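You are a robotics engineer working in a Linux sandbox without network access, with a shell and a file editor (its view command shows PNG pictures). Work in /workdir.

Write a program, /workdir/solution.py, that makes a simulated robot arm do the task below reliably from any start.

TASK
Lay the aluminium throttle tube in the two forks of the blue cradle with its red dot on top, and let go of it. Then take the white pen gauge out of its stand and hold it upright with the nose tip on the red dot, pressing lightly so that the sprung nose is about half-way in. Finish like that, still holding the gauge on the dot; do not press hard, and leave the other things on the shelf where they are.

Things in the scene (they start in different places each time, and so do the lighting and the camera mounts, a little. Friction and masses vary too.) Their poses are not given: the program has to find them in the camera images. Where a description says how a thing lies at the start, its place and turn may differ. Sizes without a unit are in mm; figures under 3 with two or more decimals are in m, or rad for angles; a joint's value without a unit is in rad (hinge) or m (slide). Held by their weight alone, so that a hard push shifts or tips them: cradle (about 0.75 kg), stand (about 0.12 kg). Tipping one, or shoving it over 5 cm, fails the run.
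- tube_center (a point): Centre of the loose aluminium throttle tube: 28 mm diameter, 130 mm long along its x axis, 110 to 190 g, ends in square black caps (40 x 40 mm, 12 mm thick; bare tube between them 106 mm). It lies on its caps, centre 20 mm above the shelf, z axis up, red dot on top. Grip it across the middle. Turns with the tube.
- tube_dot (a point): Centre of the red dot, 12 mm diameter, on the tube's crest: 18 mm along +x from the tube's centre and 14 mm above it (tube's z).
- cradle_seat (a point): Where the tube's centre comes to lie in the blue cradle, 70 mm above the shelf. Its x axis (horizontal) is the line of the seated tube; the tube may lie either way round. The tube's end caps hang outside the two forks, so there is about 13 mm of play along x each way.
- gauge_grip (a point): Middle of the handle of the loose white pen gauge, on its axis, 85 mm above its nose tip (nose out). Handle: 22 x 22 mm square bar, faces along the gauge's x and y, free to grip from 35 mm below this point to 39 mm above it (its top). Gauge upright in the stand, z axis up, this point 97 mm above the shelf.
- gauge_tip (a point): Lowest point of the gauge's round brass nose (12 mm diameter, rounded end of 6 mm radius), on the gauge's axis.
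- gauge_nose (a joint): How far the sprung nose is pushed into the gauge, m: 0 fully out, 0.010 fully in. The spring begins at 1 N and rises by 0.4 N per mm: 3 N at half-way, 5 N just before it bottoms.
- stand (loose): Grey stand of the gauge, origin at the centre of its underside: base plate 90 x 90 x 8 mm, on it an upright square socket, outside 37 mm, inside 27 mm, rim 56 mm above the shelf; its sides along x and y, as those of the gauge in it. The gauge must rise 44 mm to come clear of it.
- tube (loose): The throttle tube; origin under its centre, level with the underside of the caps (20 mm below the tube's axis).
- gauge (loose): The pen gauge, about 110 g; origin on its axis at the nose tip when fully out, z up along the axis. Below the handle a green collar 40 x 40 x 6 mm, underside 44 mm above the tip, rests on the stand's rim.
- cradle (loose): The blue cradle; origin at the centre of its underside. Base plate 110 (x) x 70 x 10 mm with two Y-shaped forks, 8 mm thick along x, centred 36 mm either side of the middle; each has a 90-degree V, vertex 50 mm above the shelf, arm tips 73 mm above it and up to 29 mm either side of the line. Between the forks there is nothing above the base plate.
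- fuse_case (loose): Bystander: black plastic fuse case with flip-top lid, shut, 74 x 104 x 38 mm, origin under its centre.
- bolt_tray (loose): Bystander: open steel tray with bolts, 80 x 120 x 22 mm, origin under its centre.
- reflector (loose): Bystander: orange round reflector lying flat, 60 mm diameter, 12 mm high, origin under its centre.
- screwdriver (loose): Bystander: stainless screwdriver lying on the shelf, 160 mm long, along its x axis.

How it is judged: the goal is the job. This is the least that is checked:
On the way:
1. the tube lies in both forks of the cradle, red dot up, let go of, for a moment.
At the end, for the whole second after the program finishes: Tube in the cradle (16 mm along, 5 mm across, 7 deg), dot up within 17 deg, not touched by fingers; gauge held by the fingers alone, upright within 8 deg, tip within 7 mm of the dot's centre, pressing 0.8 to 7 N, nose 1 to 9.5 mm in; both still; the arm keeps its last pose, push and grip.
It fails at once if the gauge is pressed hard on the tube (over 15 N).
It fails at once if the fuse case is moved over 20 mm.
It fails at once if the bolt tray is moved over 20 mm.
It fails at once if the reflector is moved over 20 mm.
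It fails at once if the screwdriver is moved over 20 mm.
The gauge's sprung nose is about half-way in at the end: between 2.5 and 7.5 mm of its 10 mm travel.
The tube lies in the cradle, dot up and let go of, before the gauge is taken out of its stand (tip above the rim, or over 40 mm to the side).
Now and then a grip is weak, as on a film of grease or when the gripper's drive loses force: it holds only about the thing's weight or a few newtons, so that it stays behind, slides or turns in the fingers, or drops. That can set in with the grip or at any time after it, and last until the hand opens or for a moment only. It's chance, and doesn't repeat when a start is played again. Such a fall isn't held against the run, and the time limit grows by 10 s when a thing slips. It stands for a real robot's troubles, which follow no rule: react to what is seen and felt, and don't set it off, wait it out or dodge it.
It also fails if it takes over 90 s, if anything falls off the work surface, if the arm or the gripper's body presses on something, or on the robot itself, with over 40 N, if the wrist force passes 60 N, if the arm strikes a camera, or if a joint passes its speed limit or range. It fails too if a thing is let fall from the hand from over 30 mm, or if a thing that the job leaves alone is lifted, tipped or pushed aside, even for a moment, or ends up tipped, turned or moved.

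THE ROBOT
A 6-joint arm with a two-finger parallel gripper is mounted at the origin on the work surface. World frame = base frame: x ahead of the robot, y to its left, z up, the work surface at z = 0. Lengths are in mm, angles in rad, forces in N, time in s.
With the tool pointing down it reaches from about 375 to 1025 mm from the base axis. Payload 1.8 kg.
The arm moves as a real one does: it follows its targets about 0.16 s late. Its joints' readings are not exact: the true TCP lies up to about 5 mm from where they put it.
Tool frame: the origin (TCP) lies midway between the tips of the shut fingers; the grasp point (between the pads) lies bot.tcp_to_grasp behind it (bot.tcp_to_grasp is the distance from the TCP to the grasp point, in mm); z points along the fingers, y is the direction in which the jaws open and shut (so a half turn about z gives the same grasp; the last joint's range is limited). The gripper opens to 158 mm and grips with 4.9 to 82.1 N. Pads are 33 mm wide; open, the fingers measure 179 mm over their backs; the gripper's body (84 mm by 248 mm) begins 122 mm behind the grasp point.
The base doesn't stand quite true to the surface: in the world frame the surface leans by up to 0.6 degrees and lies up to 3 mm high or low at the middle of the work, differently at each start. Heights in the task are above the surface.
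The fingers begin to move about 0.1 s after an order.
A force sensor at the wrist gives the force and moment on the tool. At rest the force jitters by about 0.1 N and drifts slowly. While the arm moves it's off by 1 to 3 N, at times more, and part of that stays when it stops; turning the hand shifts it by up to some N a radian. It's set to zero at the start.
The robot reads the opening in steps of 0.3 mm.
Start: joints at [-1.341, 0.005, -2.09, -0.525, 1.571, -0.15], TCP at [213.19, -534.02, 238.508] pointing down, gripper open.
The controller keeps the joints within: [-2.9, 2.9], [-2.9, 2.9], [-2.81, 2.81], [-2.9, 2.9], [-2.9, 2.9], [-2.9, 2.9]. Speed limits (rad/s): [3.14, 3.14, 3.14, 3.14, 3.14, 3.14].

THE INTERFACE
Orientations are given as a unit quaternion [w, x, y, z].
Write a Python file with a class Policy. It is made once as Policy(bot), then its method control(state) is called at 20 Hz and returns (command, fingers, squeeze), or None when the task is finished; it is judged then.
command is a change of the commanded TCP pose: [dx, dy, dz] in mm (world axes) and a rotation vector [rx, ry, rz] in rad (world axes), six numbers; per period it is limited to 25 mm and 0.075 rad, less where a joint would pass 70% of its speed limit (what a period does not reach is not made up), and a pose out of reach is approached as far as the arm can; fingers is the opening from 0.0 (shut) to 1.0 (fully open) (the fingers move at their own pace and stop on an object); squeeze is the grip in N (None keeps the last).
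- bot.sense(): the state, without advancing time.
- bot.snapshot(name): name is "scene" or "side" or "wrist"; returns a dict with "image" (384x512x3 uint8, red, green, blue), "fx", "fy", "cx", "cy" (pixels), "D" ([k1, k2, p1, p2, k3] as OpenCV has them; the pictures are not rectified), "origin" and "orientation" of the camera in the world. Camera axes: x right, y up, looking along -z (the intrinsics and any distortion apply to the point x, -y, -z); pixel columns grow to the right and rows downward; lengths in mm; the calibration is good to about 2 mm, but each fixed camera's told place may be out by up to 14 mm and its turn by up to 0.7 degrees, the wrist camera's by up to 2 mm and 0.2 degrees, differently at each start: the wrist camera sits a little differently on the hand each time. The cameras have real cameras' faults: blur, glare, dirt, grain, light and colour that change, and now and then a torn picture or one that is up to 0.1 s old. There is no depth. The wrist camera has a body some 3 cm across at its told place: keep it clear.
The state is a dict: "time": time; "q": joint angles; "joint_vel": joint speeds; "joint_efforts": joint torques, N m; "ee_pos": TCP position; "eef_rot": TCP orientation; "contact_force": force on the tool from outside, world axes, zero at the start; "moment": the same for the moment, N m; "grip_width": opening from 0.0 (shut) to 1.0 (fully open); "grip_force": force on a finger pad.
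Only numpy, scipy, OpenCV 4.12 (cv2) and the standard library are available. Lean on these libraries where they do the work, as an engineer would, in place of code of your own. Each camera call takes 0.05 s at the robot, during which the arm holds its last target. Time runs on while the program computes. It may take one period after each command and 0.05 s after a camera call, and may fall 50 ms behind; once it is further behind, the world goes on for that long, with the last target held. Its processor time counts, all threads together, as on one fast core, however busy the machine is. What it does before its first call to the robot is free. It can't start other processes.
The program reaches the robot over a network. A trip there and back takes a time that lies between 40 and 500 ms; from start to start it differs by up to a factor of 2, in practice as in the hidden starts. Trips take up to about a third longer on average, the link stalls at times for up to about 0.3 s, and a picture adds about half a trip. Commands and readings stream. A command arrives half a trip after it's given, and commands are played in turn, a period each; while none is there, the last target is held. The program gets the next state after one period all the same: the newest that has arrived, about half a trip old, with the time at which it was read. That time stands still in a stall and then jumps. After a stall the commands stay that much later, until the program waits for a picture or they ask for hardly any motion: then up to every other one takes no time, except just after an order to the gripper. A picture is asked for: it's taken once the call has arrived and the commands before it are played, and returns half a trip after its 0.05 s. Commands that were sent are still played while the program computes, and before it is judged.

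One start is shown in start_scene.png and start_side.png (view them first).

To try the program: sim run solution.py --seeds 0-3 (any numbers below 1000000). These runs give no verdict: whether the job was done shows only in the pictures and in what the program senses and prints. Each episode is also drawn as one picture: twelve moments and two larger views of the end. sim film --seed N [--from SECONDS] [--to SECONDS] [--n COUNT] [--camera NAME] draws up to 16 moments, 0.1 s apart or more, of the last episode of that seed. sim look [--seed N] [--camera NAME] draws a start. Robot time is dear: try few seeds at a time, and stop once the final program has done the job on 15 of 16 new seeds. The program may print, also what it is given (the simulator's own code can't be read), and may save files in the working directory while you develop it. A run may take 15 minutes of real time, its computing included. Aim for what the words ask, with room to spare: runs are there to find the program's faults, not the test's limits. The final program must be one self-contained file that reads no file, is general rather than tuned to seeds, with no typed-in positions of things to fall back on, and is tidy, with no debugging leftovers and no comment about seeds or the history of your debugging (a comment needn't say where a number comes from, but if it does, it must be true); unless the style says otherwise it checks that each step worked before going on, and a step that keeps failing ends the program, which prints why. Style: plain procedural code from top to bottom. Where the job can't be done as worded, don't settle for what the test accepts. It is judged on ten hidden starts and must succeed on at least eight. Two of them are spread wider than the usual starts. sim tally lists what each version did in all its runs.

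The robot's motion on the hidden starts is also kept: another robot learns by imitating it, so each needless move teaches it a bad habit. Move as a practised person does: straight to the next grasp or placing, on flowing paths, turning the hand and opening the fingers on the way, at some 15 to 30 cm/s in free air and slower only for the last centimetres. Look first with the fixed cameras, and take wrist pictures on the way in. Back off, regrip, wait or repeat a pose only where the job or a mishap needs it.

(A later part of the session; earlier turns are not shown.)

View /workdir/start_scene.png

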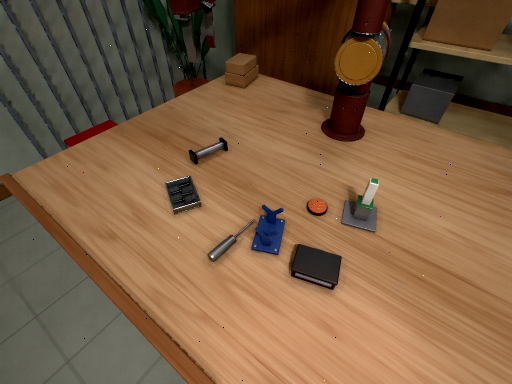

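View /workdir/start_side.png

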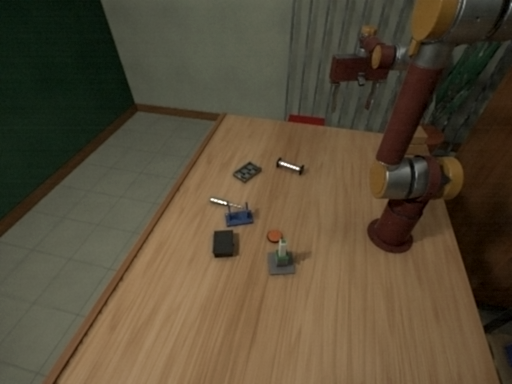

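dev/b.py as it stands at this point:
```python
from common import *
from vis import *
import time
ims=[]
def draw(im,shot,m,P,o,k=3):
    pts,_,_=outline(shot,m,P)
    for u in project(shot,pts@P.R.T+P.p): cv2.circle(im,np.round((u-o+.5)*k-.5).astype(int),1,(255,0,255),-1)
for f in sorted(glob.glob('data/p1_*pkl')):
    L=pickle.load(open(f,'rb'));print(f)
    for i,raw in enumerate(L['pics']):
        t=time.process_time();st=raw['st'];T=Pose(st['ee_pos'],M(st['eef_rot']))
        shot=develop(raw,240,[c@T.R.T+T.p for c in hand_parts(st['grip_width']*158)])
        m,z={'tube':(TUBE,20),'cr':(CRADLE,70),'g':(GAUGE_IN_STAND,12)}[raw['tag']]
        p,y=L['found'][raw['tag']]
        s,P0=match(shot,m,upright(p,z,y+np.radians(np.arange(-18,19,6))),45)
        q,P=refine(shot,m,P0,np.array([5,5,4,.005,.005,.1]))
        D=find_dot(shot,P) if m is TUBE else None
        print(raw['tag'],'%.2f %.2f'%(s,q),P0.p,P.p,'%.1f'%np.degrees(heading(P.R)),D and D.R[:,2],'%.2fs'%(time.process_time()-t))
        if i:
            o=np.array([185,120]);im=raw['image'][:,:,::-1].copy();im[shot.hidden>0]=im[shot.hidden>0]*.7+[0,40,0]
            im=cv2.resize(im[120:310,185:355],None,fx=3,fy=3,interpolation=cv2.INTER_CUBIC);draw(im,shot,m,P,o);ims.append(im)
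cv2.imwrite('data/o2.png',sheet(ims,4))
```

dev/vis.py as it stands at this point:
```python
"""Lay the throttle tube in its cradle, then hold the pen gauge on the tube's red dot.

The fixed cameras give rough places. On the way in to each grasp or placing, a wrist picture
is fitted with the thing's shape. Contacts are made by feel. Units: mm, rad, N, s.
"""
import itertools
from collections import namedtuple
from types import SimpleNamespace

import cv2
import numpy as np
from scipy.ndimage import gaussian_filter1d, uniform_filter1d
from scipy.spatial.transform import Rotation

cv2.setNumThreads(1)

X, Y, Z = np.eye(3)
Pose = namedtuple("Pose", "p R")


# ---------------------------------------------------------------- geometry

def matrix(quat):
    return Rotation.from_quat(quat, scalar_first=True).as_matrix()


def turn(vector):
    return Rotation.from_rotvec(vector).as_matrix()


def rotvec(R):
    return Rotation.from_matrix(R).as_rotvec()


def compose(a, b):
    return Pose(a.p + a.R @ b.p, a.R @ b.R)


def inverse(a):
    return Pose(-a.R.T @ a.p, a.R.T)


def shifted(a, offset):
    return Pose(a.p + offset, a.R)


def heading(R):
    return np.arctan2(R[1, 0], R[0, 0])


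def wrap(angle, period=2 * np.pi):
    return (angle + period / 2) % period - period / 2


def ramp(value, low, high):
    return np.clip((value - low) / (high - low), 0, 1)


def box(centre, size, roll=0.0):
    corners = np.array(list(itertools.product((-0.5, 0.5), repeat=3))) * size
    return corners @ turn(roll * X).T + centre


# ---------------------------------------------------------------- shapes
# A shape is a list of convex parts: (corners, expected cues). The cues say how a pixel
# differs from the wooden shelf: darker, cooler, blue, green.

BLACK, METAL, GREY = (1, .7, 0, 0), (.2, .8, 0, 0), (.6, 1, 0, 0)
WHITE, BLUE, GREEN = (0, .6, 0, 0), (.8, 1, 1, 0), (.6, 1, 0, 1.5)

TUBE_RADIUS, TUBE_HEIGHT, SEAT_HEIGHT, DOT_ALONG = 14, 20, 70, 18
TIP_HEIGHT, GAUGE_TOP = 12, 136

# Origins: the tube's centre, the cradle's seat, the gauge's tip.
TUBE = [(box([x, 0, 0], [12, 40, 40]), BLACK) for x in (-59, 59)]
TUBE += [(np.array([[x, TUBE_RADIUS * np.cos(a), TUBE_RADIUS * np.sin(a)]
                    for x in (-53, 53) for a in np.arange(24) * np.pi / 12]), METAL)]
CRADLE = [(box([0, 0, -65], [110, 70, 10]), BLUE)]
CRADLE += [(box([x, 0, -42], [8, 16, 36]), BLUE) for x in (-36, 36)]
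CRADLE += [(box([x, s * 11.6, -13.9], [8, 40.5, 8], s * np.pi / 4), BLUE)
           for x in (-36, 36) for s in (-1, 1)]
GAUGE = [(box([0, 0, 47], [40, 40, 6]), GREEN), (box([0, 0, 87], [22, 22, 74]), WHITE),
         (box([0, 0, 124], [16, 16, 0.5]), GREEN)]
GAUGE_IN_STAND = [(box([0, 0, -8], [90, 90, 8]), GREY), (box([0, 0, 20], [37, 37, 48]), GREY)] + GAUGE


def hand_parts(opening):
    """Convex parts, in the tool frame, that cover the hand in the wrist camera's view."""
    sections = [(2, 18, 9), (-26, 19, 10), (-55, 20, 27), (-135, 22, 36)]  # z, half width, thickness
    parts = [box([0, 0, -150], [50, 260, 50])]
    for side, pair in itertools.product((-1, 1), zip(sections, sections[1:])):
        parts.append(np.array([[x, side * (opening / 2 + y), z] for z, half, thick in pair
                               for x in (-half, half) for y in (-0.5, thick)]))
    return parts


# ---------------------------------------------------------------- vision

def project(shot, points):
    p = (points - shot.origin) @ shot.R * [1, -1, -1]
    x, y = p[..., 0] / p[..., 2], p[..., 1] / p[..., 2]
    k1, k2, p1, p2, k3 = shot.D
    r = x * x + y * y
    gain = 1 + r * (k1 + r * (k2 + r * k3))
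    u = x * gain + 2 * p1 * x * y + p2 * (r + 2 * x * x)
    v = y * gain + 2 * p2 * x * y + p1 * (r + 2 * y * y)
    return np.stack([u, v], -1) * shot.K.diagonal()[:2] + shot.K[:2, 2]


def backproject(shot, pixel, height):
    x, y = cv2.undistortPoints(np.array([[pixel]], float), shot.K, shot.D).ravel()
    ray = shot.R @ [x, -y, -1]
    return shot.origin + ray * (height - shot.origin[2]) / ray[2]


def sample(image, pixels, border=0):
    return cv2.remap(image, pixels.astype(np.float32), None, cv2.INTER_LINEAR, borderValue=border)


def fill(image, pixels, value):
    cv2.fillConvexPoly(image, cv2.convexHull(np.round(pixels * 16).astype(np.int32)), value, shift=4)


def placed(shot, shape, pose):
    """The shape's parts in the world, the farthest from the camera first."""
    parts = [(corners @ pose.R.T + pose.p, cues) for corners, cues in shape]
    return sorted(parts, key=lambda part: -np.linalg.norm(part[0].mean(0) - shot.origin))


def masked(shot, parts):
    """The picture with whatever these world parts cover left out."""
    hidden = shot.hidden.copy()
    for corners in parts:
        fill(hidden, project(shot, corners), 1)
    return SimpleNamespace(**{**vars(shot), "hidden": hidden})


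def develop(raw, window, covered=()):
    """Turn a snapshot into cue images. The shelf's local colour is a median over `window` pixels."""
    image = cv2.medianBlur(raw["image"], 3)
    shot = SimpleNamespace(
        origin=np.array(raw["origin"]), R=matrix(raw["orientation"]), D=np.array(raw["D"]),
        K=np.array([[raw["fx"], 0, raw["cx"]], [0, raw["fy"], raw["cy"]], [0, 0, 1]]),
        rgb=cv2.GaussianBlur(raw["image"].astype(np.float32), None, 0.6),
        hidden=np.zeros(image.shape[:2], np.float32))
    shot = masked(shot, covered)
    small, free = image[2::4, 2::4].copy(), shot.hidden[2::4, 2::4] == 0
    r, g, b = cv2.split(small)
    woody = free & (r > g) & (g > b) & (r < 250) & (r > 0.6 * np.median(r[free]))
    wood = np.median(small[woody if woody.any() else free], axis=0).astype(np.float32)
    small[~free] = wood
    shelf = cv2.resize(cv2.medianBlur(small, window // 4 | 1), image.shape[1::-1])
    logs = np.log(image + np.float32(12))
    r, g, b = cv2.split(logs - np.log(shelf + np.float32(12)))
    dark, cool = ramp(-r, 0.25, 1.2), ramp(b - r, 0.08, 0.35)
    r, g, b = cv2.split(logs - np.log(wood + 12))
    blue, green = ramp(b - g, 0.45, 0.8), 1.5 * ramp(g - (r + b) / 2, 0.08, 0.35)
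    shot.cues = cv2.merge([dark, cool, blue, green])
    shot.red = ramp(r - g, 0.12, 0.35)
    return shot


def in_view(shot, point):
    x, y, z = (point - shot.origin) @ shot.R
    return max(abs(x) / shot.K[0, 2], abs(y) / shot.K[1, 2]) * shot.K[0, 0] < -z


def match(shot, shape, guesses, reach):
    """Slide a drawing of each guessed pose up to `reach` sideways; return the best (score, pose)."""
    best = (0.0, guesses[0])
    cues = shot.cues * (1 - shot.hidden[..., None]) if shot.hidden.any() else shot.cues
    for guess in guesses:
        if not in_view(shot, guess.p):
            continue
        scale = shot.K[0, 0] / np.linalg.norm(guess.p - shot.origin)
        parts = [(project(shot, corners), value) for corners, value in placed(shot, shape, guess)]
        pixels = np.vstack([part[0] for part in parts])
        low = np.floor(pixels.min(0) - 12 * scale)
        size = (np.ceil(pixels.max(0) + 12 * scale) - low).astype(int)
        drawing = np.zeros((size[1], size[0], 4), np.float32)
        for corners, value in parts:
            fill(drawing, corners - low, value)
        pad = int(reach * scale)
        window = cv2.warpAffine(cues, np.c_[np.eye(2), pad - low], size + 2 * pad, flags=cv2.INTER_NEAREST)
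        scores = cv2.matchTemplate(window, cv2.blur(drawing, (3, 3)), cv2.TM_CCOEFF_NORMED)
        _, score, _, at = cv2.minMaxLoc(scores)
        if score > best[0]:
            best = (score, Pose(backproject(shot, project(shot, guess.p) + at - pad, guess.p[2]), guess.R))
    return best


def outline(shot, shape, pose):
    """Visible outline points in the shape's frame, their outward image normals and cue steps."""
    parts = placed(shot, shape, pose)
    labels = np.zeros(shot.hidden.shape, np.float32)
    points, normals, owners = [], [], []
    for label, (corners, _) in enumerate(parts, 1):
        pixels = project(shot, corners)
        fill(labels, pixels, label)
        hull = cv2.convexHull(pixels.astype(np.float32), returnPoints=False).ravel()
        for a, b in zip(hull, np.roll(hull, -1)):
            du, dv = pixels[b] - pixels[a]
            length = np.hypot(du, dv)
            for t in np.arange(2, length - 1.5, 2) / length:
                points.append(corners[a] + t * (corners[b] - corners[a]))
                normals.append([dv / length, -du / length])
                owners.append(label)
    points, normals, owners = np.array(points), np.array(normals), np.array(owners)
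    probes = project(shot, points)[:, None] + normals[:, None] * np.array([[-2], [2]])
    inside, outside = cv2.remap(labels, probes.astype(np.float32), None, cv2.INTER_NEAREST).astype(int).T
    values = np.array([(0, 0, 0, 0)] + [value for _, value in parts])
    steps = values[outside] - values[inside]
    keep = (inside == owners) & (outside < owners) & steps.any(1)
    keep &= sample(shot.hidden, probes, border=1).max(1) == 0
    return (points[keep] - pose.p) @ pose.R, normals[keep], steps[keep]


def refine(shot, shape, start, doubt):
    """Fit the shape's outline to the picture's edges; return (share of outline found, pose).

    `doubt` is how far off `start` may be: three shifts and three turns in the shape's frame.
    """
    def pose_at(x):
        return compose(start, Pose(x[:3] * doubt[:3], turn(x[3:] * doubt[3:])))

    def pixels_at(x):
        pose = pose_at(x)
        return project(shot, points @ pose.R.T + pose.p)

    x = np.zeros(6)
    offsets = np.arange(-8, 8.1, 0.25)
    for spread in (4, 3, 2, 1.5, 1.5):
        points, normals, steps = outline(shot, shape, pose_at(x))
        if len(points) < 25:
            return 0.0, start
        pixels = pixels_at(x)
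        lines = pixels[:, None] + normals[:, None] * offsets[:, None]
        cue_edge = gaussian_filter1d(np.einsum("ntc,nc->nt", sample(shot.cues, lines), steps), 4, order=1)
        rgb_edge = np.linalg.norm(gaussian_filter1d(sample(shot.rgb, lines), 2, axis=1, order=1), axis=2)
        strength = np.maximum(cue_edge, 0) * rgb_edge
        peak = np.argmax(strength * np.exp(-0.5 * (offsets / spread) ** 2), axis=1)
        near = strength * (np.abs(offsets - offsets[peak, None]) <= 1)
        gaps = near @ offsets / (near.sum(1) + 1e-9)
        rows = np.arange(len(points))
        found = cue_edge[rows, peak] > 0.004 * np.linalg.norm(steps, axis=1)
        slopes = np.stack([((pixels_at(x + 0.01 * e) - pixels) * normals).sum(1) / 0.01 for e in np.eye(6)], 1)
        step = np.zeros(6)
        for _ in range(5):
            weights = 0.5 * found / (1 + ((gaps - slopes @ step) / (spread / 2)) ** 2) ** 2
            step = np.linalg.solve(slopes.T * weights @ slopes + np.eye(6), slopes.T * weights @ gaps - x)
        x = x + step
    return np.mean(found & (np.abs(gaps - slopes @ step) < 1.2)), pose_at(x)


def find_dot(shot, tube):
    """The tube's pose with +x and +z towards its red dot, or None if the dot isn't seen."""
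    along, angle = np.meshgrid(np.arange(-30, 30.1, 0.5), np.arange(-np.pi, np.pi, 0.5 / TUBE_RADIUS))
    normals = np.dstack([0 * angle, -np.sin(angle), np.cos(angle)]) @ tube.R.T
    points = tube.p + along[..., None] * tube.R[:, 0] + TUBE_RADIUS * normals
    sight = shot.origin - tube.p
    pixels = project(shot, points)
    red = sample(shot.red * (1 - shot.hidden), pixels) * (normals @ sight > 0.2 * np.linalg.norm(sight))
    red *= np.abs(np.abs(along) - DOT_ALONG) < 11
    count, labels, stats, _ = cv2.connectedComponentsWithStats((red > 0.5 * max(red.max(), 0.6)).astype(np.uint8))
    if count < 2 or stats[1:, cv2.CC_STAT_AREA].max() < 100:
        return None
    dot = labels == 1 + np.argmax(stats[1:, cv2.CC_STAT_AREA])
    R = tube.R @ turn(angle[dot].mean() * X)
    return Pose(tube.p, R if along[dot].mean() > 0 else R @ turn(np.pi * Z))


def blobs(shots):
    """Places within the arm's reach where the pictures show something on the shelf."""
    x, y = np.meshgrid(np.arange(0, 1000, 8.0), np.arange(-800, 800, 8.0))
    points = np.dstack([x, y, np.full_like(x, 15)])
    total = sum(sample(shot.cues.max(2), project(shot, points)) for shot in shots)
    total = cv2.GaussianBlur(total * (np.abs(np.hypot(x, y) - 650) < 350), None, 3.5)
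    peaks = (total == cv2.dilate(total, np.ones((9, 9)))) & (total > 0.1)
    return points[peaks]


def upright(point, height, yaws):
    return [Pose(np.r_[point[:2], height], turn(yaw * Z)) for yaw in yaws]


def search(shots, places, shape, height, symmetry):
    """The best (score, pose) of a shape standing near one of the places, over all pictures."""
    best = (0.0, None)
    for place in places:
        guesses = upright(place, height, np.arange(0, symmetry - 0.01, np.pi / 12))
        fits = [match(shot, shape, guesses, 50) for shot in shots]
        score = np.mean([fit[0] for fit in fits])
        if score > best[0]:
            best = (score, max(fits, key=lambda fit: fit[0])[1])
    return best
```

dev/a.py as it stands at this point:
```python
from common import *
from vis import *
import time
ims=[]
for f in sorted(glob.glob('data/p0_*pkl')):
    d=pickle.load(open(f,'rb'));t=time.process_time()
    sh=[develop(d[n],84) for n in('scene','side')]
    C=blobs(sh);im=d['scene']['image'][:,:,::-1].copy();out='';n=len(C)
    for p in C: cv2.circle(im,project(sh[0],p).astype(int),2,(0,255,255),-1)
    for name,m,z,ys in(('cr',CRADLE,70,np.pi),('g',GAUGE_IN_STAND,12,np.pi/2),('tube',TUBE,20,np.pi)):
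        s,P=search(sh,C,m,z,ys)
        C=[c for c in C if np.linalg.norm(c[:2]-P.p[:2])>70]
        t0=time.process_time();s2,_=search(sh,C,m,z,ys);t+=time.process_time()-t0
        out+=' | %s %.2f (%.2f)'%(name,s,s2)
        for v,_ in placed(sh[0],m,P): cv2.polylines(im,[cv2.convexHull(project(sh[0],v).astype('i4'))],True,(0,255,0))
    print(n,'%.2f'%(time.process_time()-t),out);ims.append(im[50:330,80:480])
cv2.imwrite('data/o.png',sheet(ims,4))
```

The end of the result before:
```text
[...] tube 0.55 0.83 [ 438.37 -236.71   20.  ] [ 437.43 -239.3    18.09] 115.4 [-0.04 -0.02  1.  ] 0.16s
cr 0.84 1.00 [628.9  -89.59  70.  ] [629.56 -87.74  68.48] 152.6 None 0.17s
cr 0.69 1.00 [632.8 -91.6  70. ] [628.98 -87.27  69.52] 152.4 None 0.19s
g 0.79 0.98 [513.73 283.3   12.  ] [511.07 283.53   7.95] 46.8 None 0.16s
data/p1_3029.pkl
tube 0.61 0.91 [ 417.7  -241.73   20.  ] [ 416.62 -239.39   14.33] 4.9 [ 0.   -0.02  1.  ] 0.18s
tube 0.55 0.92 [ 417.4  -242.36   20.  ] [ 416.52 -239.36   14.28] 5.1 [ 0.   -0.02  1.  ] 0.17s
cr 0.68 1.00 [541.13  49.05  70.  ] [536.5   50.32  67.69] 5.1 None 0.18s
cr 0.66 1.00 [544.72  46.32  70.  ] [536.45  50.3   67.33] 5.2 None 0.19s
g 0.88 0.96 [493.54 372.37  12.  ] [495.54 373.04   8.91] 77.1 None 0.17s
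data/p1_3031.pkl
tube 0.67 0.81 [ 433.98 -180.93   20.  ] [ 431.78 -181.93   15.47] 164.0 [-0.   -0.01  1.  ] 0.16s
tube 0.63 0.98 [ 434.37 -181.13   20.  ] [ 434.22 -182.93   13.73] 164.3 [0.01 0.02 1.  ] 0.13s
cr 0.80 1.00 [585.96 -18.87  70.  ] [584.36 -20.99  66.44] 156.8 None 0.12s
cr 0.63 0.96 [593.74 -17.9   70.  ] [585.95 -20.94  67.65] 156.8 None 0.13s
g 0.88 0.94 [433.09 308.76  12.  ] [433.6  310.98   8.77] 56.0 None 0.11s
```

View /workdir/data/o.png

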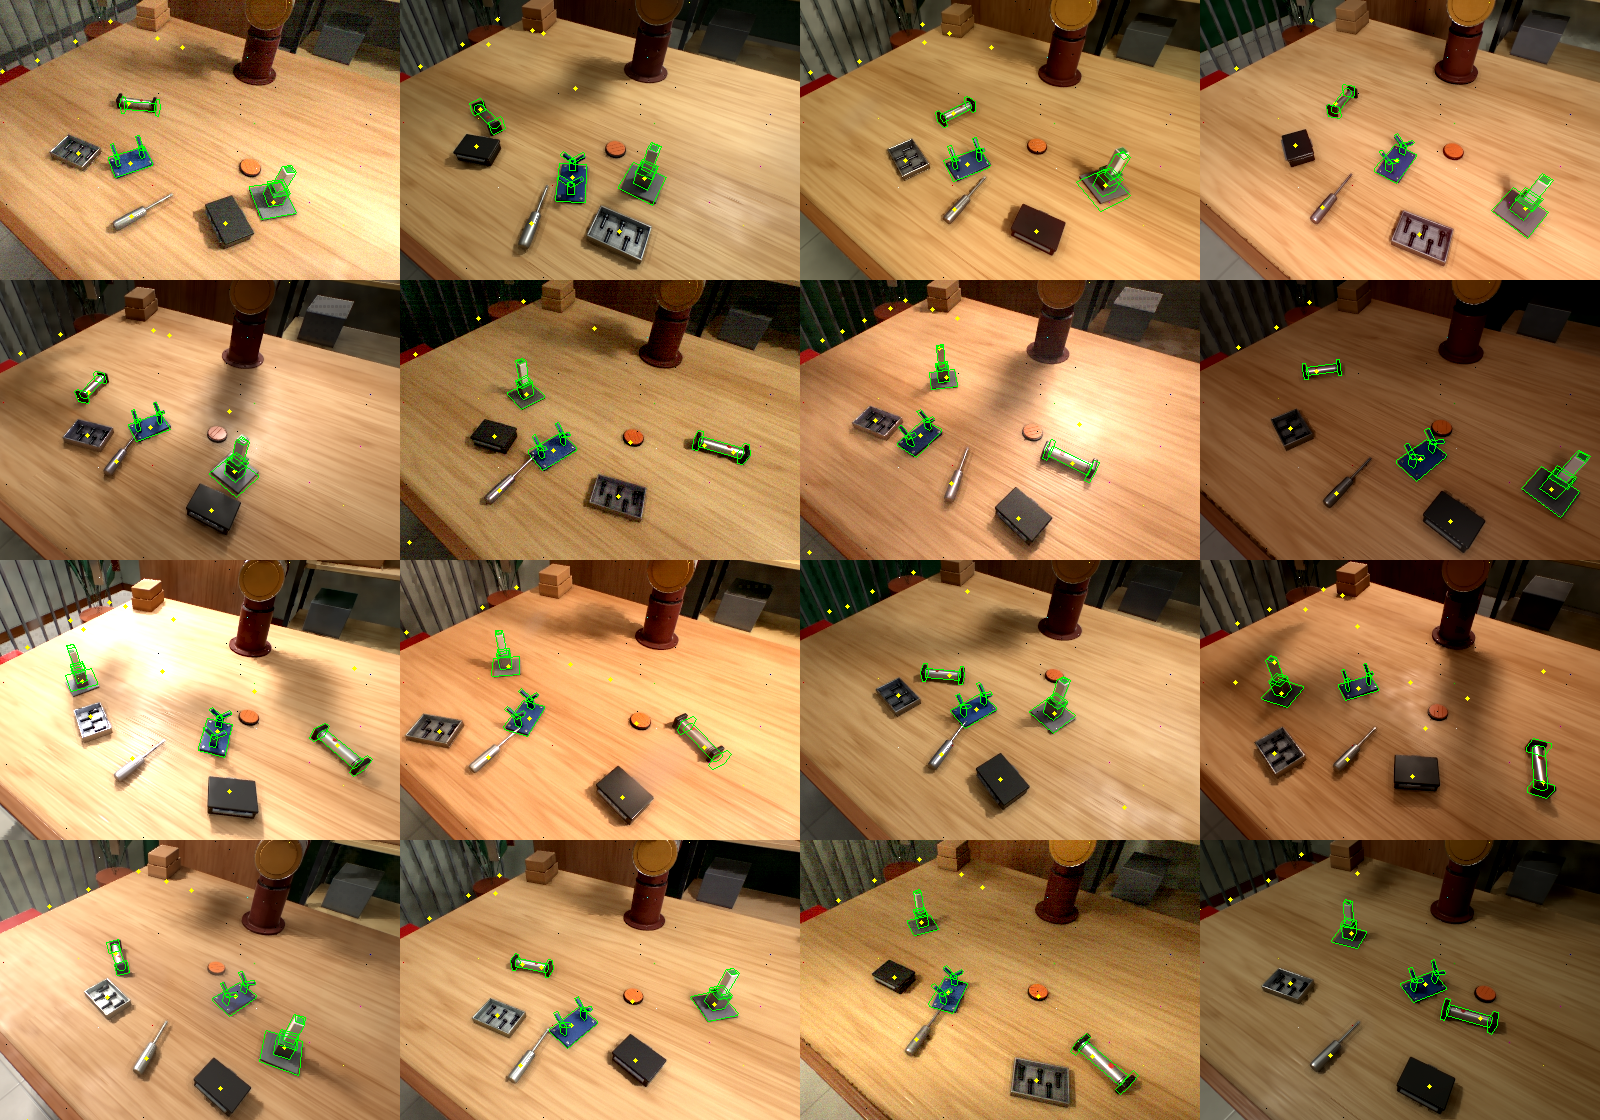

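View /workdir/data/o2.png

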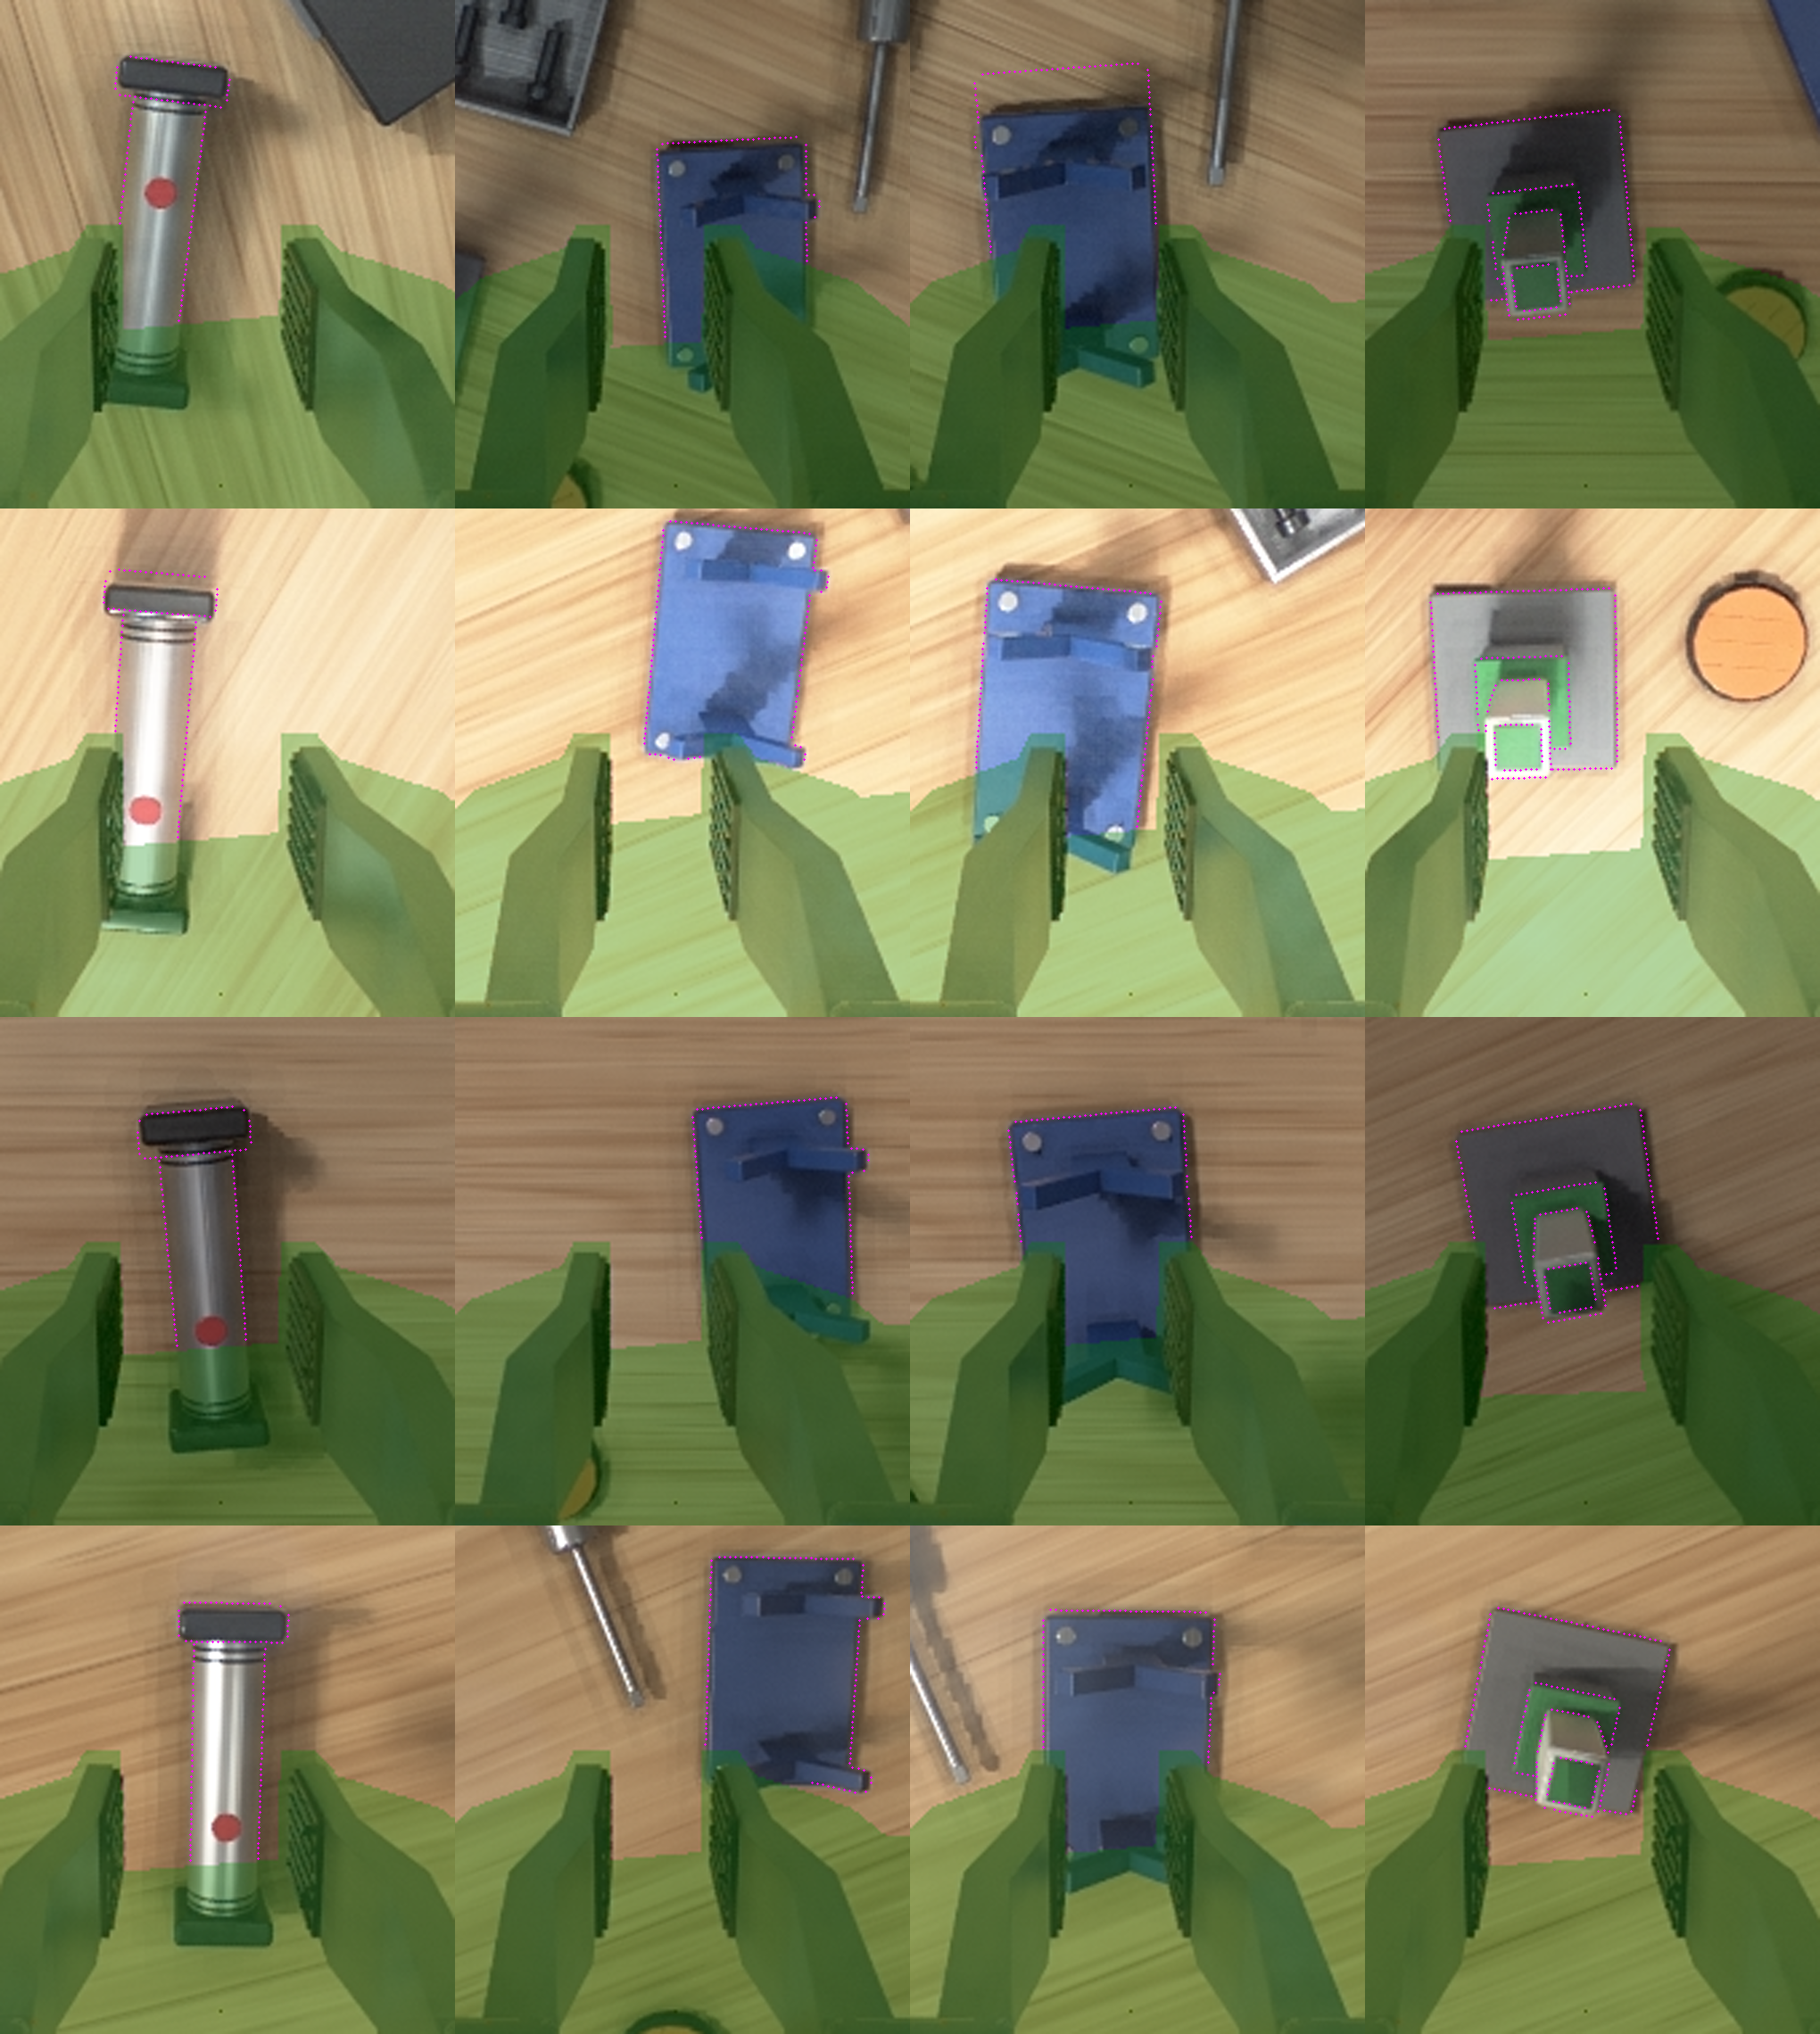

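```bash
cd /workdir; python3 - <<'E'
s=open('dev/vis.py').read()
def rep(a,b):
    global s
    assert a in s,a
    s=s.replace(a,b)
rep("    r = x * x + y * y\n","    r = np.minimum(x * x + y * y, 1.5)  # the lens model only holds near the picture\n")
rep("parts = [box([0, 0, -150], [50, 260, 50])]","parts = [box([-10, 0, -134], [56, 220, 1])]")
rep("[(2, 18, 9), (-26, 19, 10), (-55, 20, 27), (-135, 22, 36)]","[(1, 17, 8), (-26, 18, 10), (-55, 20, 27), (-135, 21, 36)]")
rep("TUBE = [(box([x, 0, 0], [12, 40, 40]), BLACK) for x in (-59, 59)]","""TUBE = [(np.vstack([box([x, 0, 0], size) for size in ([12, 38, 38], [10, 40, 38], [10, 38, 40])]), BLACK)
        for x in (-59, 59)]""")
rep("steps = values[outside] - values[inside]","steps = (values[outside] - values[inside]) * [0.3, 1, 1, 1]  # shadows are dark too")
rep("    cues = shot.cues * (1 - shot.hidden[..., None]) if shot.hidden.any() else shot.cues\n","")
rep("""        window = cv2.warpAffine(cues, np.c_[np.eye(2), pad - low], size + 2 * pad, flags=cv2.INTER_NEAREST)
        scores = cv2.matchTemplate(window, cv2.blur(drawing, (3, 3)), cv2.TM_CCOEFF_NORMED)
        _, score, _, at = cv2.minMaxLoc(scores)
""","""        crop = dict(M=np.c_[np.eye(2), pad - low], dsize=size + 2 * pad, flags=cv2.INTER_NEAREST)
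        seen = 1 - cv2.warpAffine(shot.hidden, borderValue=1, **crop)
        level = 0.7 * drawing.mean((0, 1))
        window = (cv2.warpAffine(shot.cues, **crop) - level) * seen[..., None]
        drawing = cv2.blur(drawing, (3, 3)) - level
        energy = (drawing ** 2).sum(2)
        share = cv2.matchTemplate(seen, energy / energy.sum(), cv2.TM_CCORR)
        scores = cv2.matchTemplate(window, drawing, cv2.TM_CCORR_NORMED) / np.sqrt(np.maximum(share, 0.5))
        _, score, _, at = cv2.minMaxLoc(scores)
""")
s=s[:s.index("def blobs")]+'''def upright(point, height, yaws):
    return [Pose(np.r_[point[:2], height], turn(yaw * Z)) for yaw in yaws]


def blobs(shots, cue, heights, count):
    """The places in reach where the pictures show most of a cue at the given heights."""
    x, y = np.meshgrid(np.arange(150, 1000, 6.0), np.arange(-700, 700, 6.0))
    total = sum(sample(shot.cues[..., cue], project(shot, np.dstack([x, y, np.full_like(x, z)])))
                for shot in shots for z in heights)
    total = cv2.GaussianBlur(total * (np.abs(np.hypot(x, y) - 650) < 350), None, 4)
    peaks = (total == cv2.dilate(total, np.ones((11, 11)))) & (total > 0)
    return np.c_[x[peaks], y[peaks]][np.argsort(-total[peaks])[:count]]


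def search(shots, places, shape, height, symmetry):
    """The best (score, pose) of a shape standing near one of the places, over all pictures."""
    best = (0.0, None)
    for place in places:
        guesses = upright(place, height, np.arange(0, symmetry - 0.01, np.pi / 10))
        scores, poses = zip(*[match(shot, shape, guesses, 55) for shot in shots])
        if np.mean(scores) > best[0]:
            centre = np.average([pose.p for pose in poses], axis=0, weights=np.power(scores, 4))
            best = (np.mean(scores), Pose(centre, poses[np.argmax(scores)].R))
    return best
'''
open('dev/vis.py','w').write(s)
s=open('dev/a.py').read()
rep("C=blobs(sh);","C=[];done=[];")
rep("for name,m,z,ys in(('cr',CRADLE,70,np.pi),('g',GAUGE_IN_STAND,12,np.pi/2),('tube',TUBE,20,np.pi)):","""for name,m,z,ys,b in(('cr',CRADLE,70,np.pi,(2,[10],2)),('g',GAUGE_IN_STAND,12,np.pi/2,(3,[59,136],3)),('tube',TUBE,20,np.pi,(1,[20],10))):
        C=[c for c in blobs(sh,*b) if all(np.linalg.norm(c-d)>70 for d in done)]""")
rep("s,P=search(sh,C,m,z,ys)","s,P=search(sh,C,m,z,ys);done.append(P.p[:2]);out+=' #%d'%np.argmin([np.linalg.norm(c-P.p[:2]) for c in C])")
open('dev/a.py','w').write(s)
E
python3 dev/a.py; python3 dev/b.py
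```

View /workdir/data/o2.png

```text
0 1.70  #0 | cr 0.74 (0.47) #0 | g 0.78 (0.18) #2 | tube 0.57 (0.46)
0 1.48  #0 | cr 0.77 (0.44) #1 | g 0.76 (0.03) #2 | tube 0.56 (0.46)
0 1.39  #0 | cr 0.74 (0.00) #0 | g 0.79 (0.67) #1 | tube 0.70 (0.48)
0 1.39  #0 | cr 0.74 (0.45) #0 | g 0.80 (0.23) #2 | tube 0.61 (0.44)
0 1.48  #0 | cr 0.73 (0.46) #1 | g 0.70 (0.00) #2 | tube 0.54 (0.46)
0 1.48  #0 | cr 0.75 (0.42) #1 | g 0.27 (0.27) #1 | tube 0.48 (0.46)
0 1.62  #0 | cr 0.72 (0.52) #0 | g 0.23 (0.23) #3 | tube 0.59 (0.48)
0 1.50  #0 | cr 0.81 (0.47) #0 | g 0.86 (0.43) #2 | tube 0.71 (0.48)
0 1.43  #0 | cr 0.70 (0.41) #2 | g 0.51 (0.02) #3 | tube 0.75 (0.45)
0 1.50  #0 | cr 0.73 (0.41) #0 | g 0.77 (0.07) #2 | tube 0.60 (0.43)
0 1.60  #0 | cr 0.75 (0.48) #0 | g 0.14 (0.14) #3 | tube 0.53 (0.48)
0 1.48  #0 | cr 0.71 (0.45) #0 | g 0.71 (0.52) #2 | tube 0.69 (0.45)
0 1.35  #0 | cr 0.54 (0.00) #0 | g 0.78 (0.27) #2 | tube 0.72 (0.45)
0 1.41  #0 | cr 0.82 (0.45) #0 | g 0.83 (0.37) #2 | tube 0.64 (0.44)
0 1.33  #0 | cr 0.71 (0.42) #0 | g 0.75 (0.26) #2 | tube 0.69 (0.44)
0 1.42  #0 | cr 0.69 (0.28) #0 | g 0.70 (0.00) #4 | tube 0.64 (0.44)
data/p1_3027.pkl
tube 0.83 0.82 [ 553.85 -301.89   20.  ] [ 554.39 -302.81   19.11] 68.1 [ 0.05 -0.02  1.  ] 0.24s
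tube 0.83 0.82 [ 554.35 -302.64   20.  ] [ 554.51 -303.01   19.47] 68.1 [ 0.04 -0.02  1.  ] 0.22s
cr 0.79 0.93 [610.4   47.14  70.  ] [607.6   48.    67.08] 26.0 None 0.22s
cr 0.82 1.00 [610.81  47.1   70.  ] [607.46  48.04  66.18] 25.9 None 0.25s
g 0.89 0.96 [509.08 199.44  12.  ] [509.75 199.57   6.29] 6.8 None 0.21s
data/p1_3028.pkl
tube 0.75 0.50 [ 437.98 -234.28   20.  ] [ 440.17 -231.85   15.96] 113.5 [-0.5  -0.22  0.84] 0.21s
tube 0.74 0.64 [ 438.21 -234.3    20.  ] [ 440.13 -231.23   18.85] 113.2 [-0.54 -0.23  0.81] 0.22s
cr 0.77 1.00 [628.9  -89.59  70.  ] [629.53 -87.69  68.38] 152.7 None 0.23s
cr 0.77 1.00 [627.9  -88.54  70.  ] [629.02 -87.32  68.18] 152.5 None 0.25s
g 0.81 0.98 [513.73 283.3   12.  ] [511.   283.58   7.79] 46.8 None 0.20s
data/p1_3029.pkl
tube 0.76 0.91 [ 419.97 -240.62   20.  ] [ 416.33 -239.44   11.2 ] 5.0 [ 0.   -0.02  1.  ] 0.23s
tube 0.76 0.91 [ 419.56 -240.26   20.  ] [ 416.27 -239.47   11.89] 5.0 [ 0.   -0.01  1.  ] 0.22s
cr 0.85 1.00 [536.73  50.98  70.  ] [536.53  50.38  67.76] 5.0 None 0.18s
cr 0.84 1.00 [538.11  49.9   70.  ] [536.42  50.43  66.24] 5.0 None 0.27s
g 0.90 0.98 [493.54 372.37  12.  ] [495.53 373.1    8.72] 77.1 None 0.21s
data/p1_3031.pkl
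tube 0.82 0.83 [ 433.69 -182.02   20.  ] [ 431.83 -181.89   15.05] 164.2 [-0.   -0.01  1.  ] 0.20s
tube 0.83 0.87 [ 434.1  -182.16   20.  ] [ 432.87 -182.15   18.04] 164.3 [0.   0.01 1.  ] 0.21s
cr 0.71 0.99 [584.93 -18.49  70.  ] [584.39 -20.95  66.83] 156.8 None 0.22s
cr 0.65 0.98 [586.79 -17.09  70.  ] [585.46 -20.94  68.62] 157.3 None 0.21s
g 0.89 0.93 [433.09 308.76  12.  ] [433.51 311.03   8.51] 56.0 None 0.20s
```

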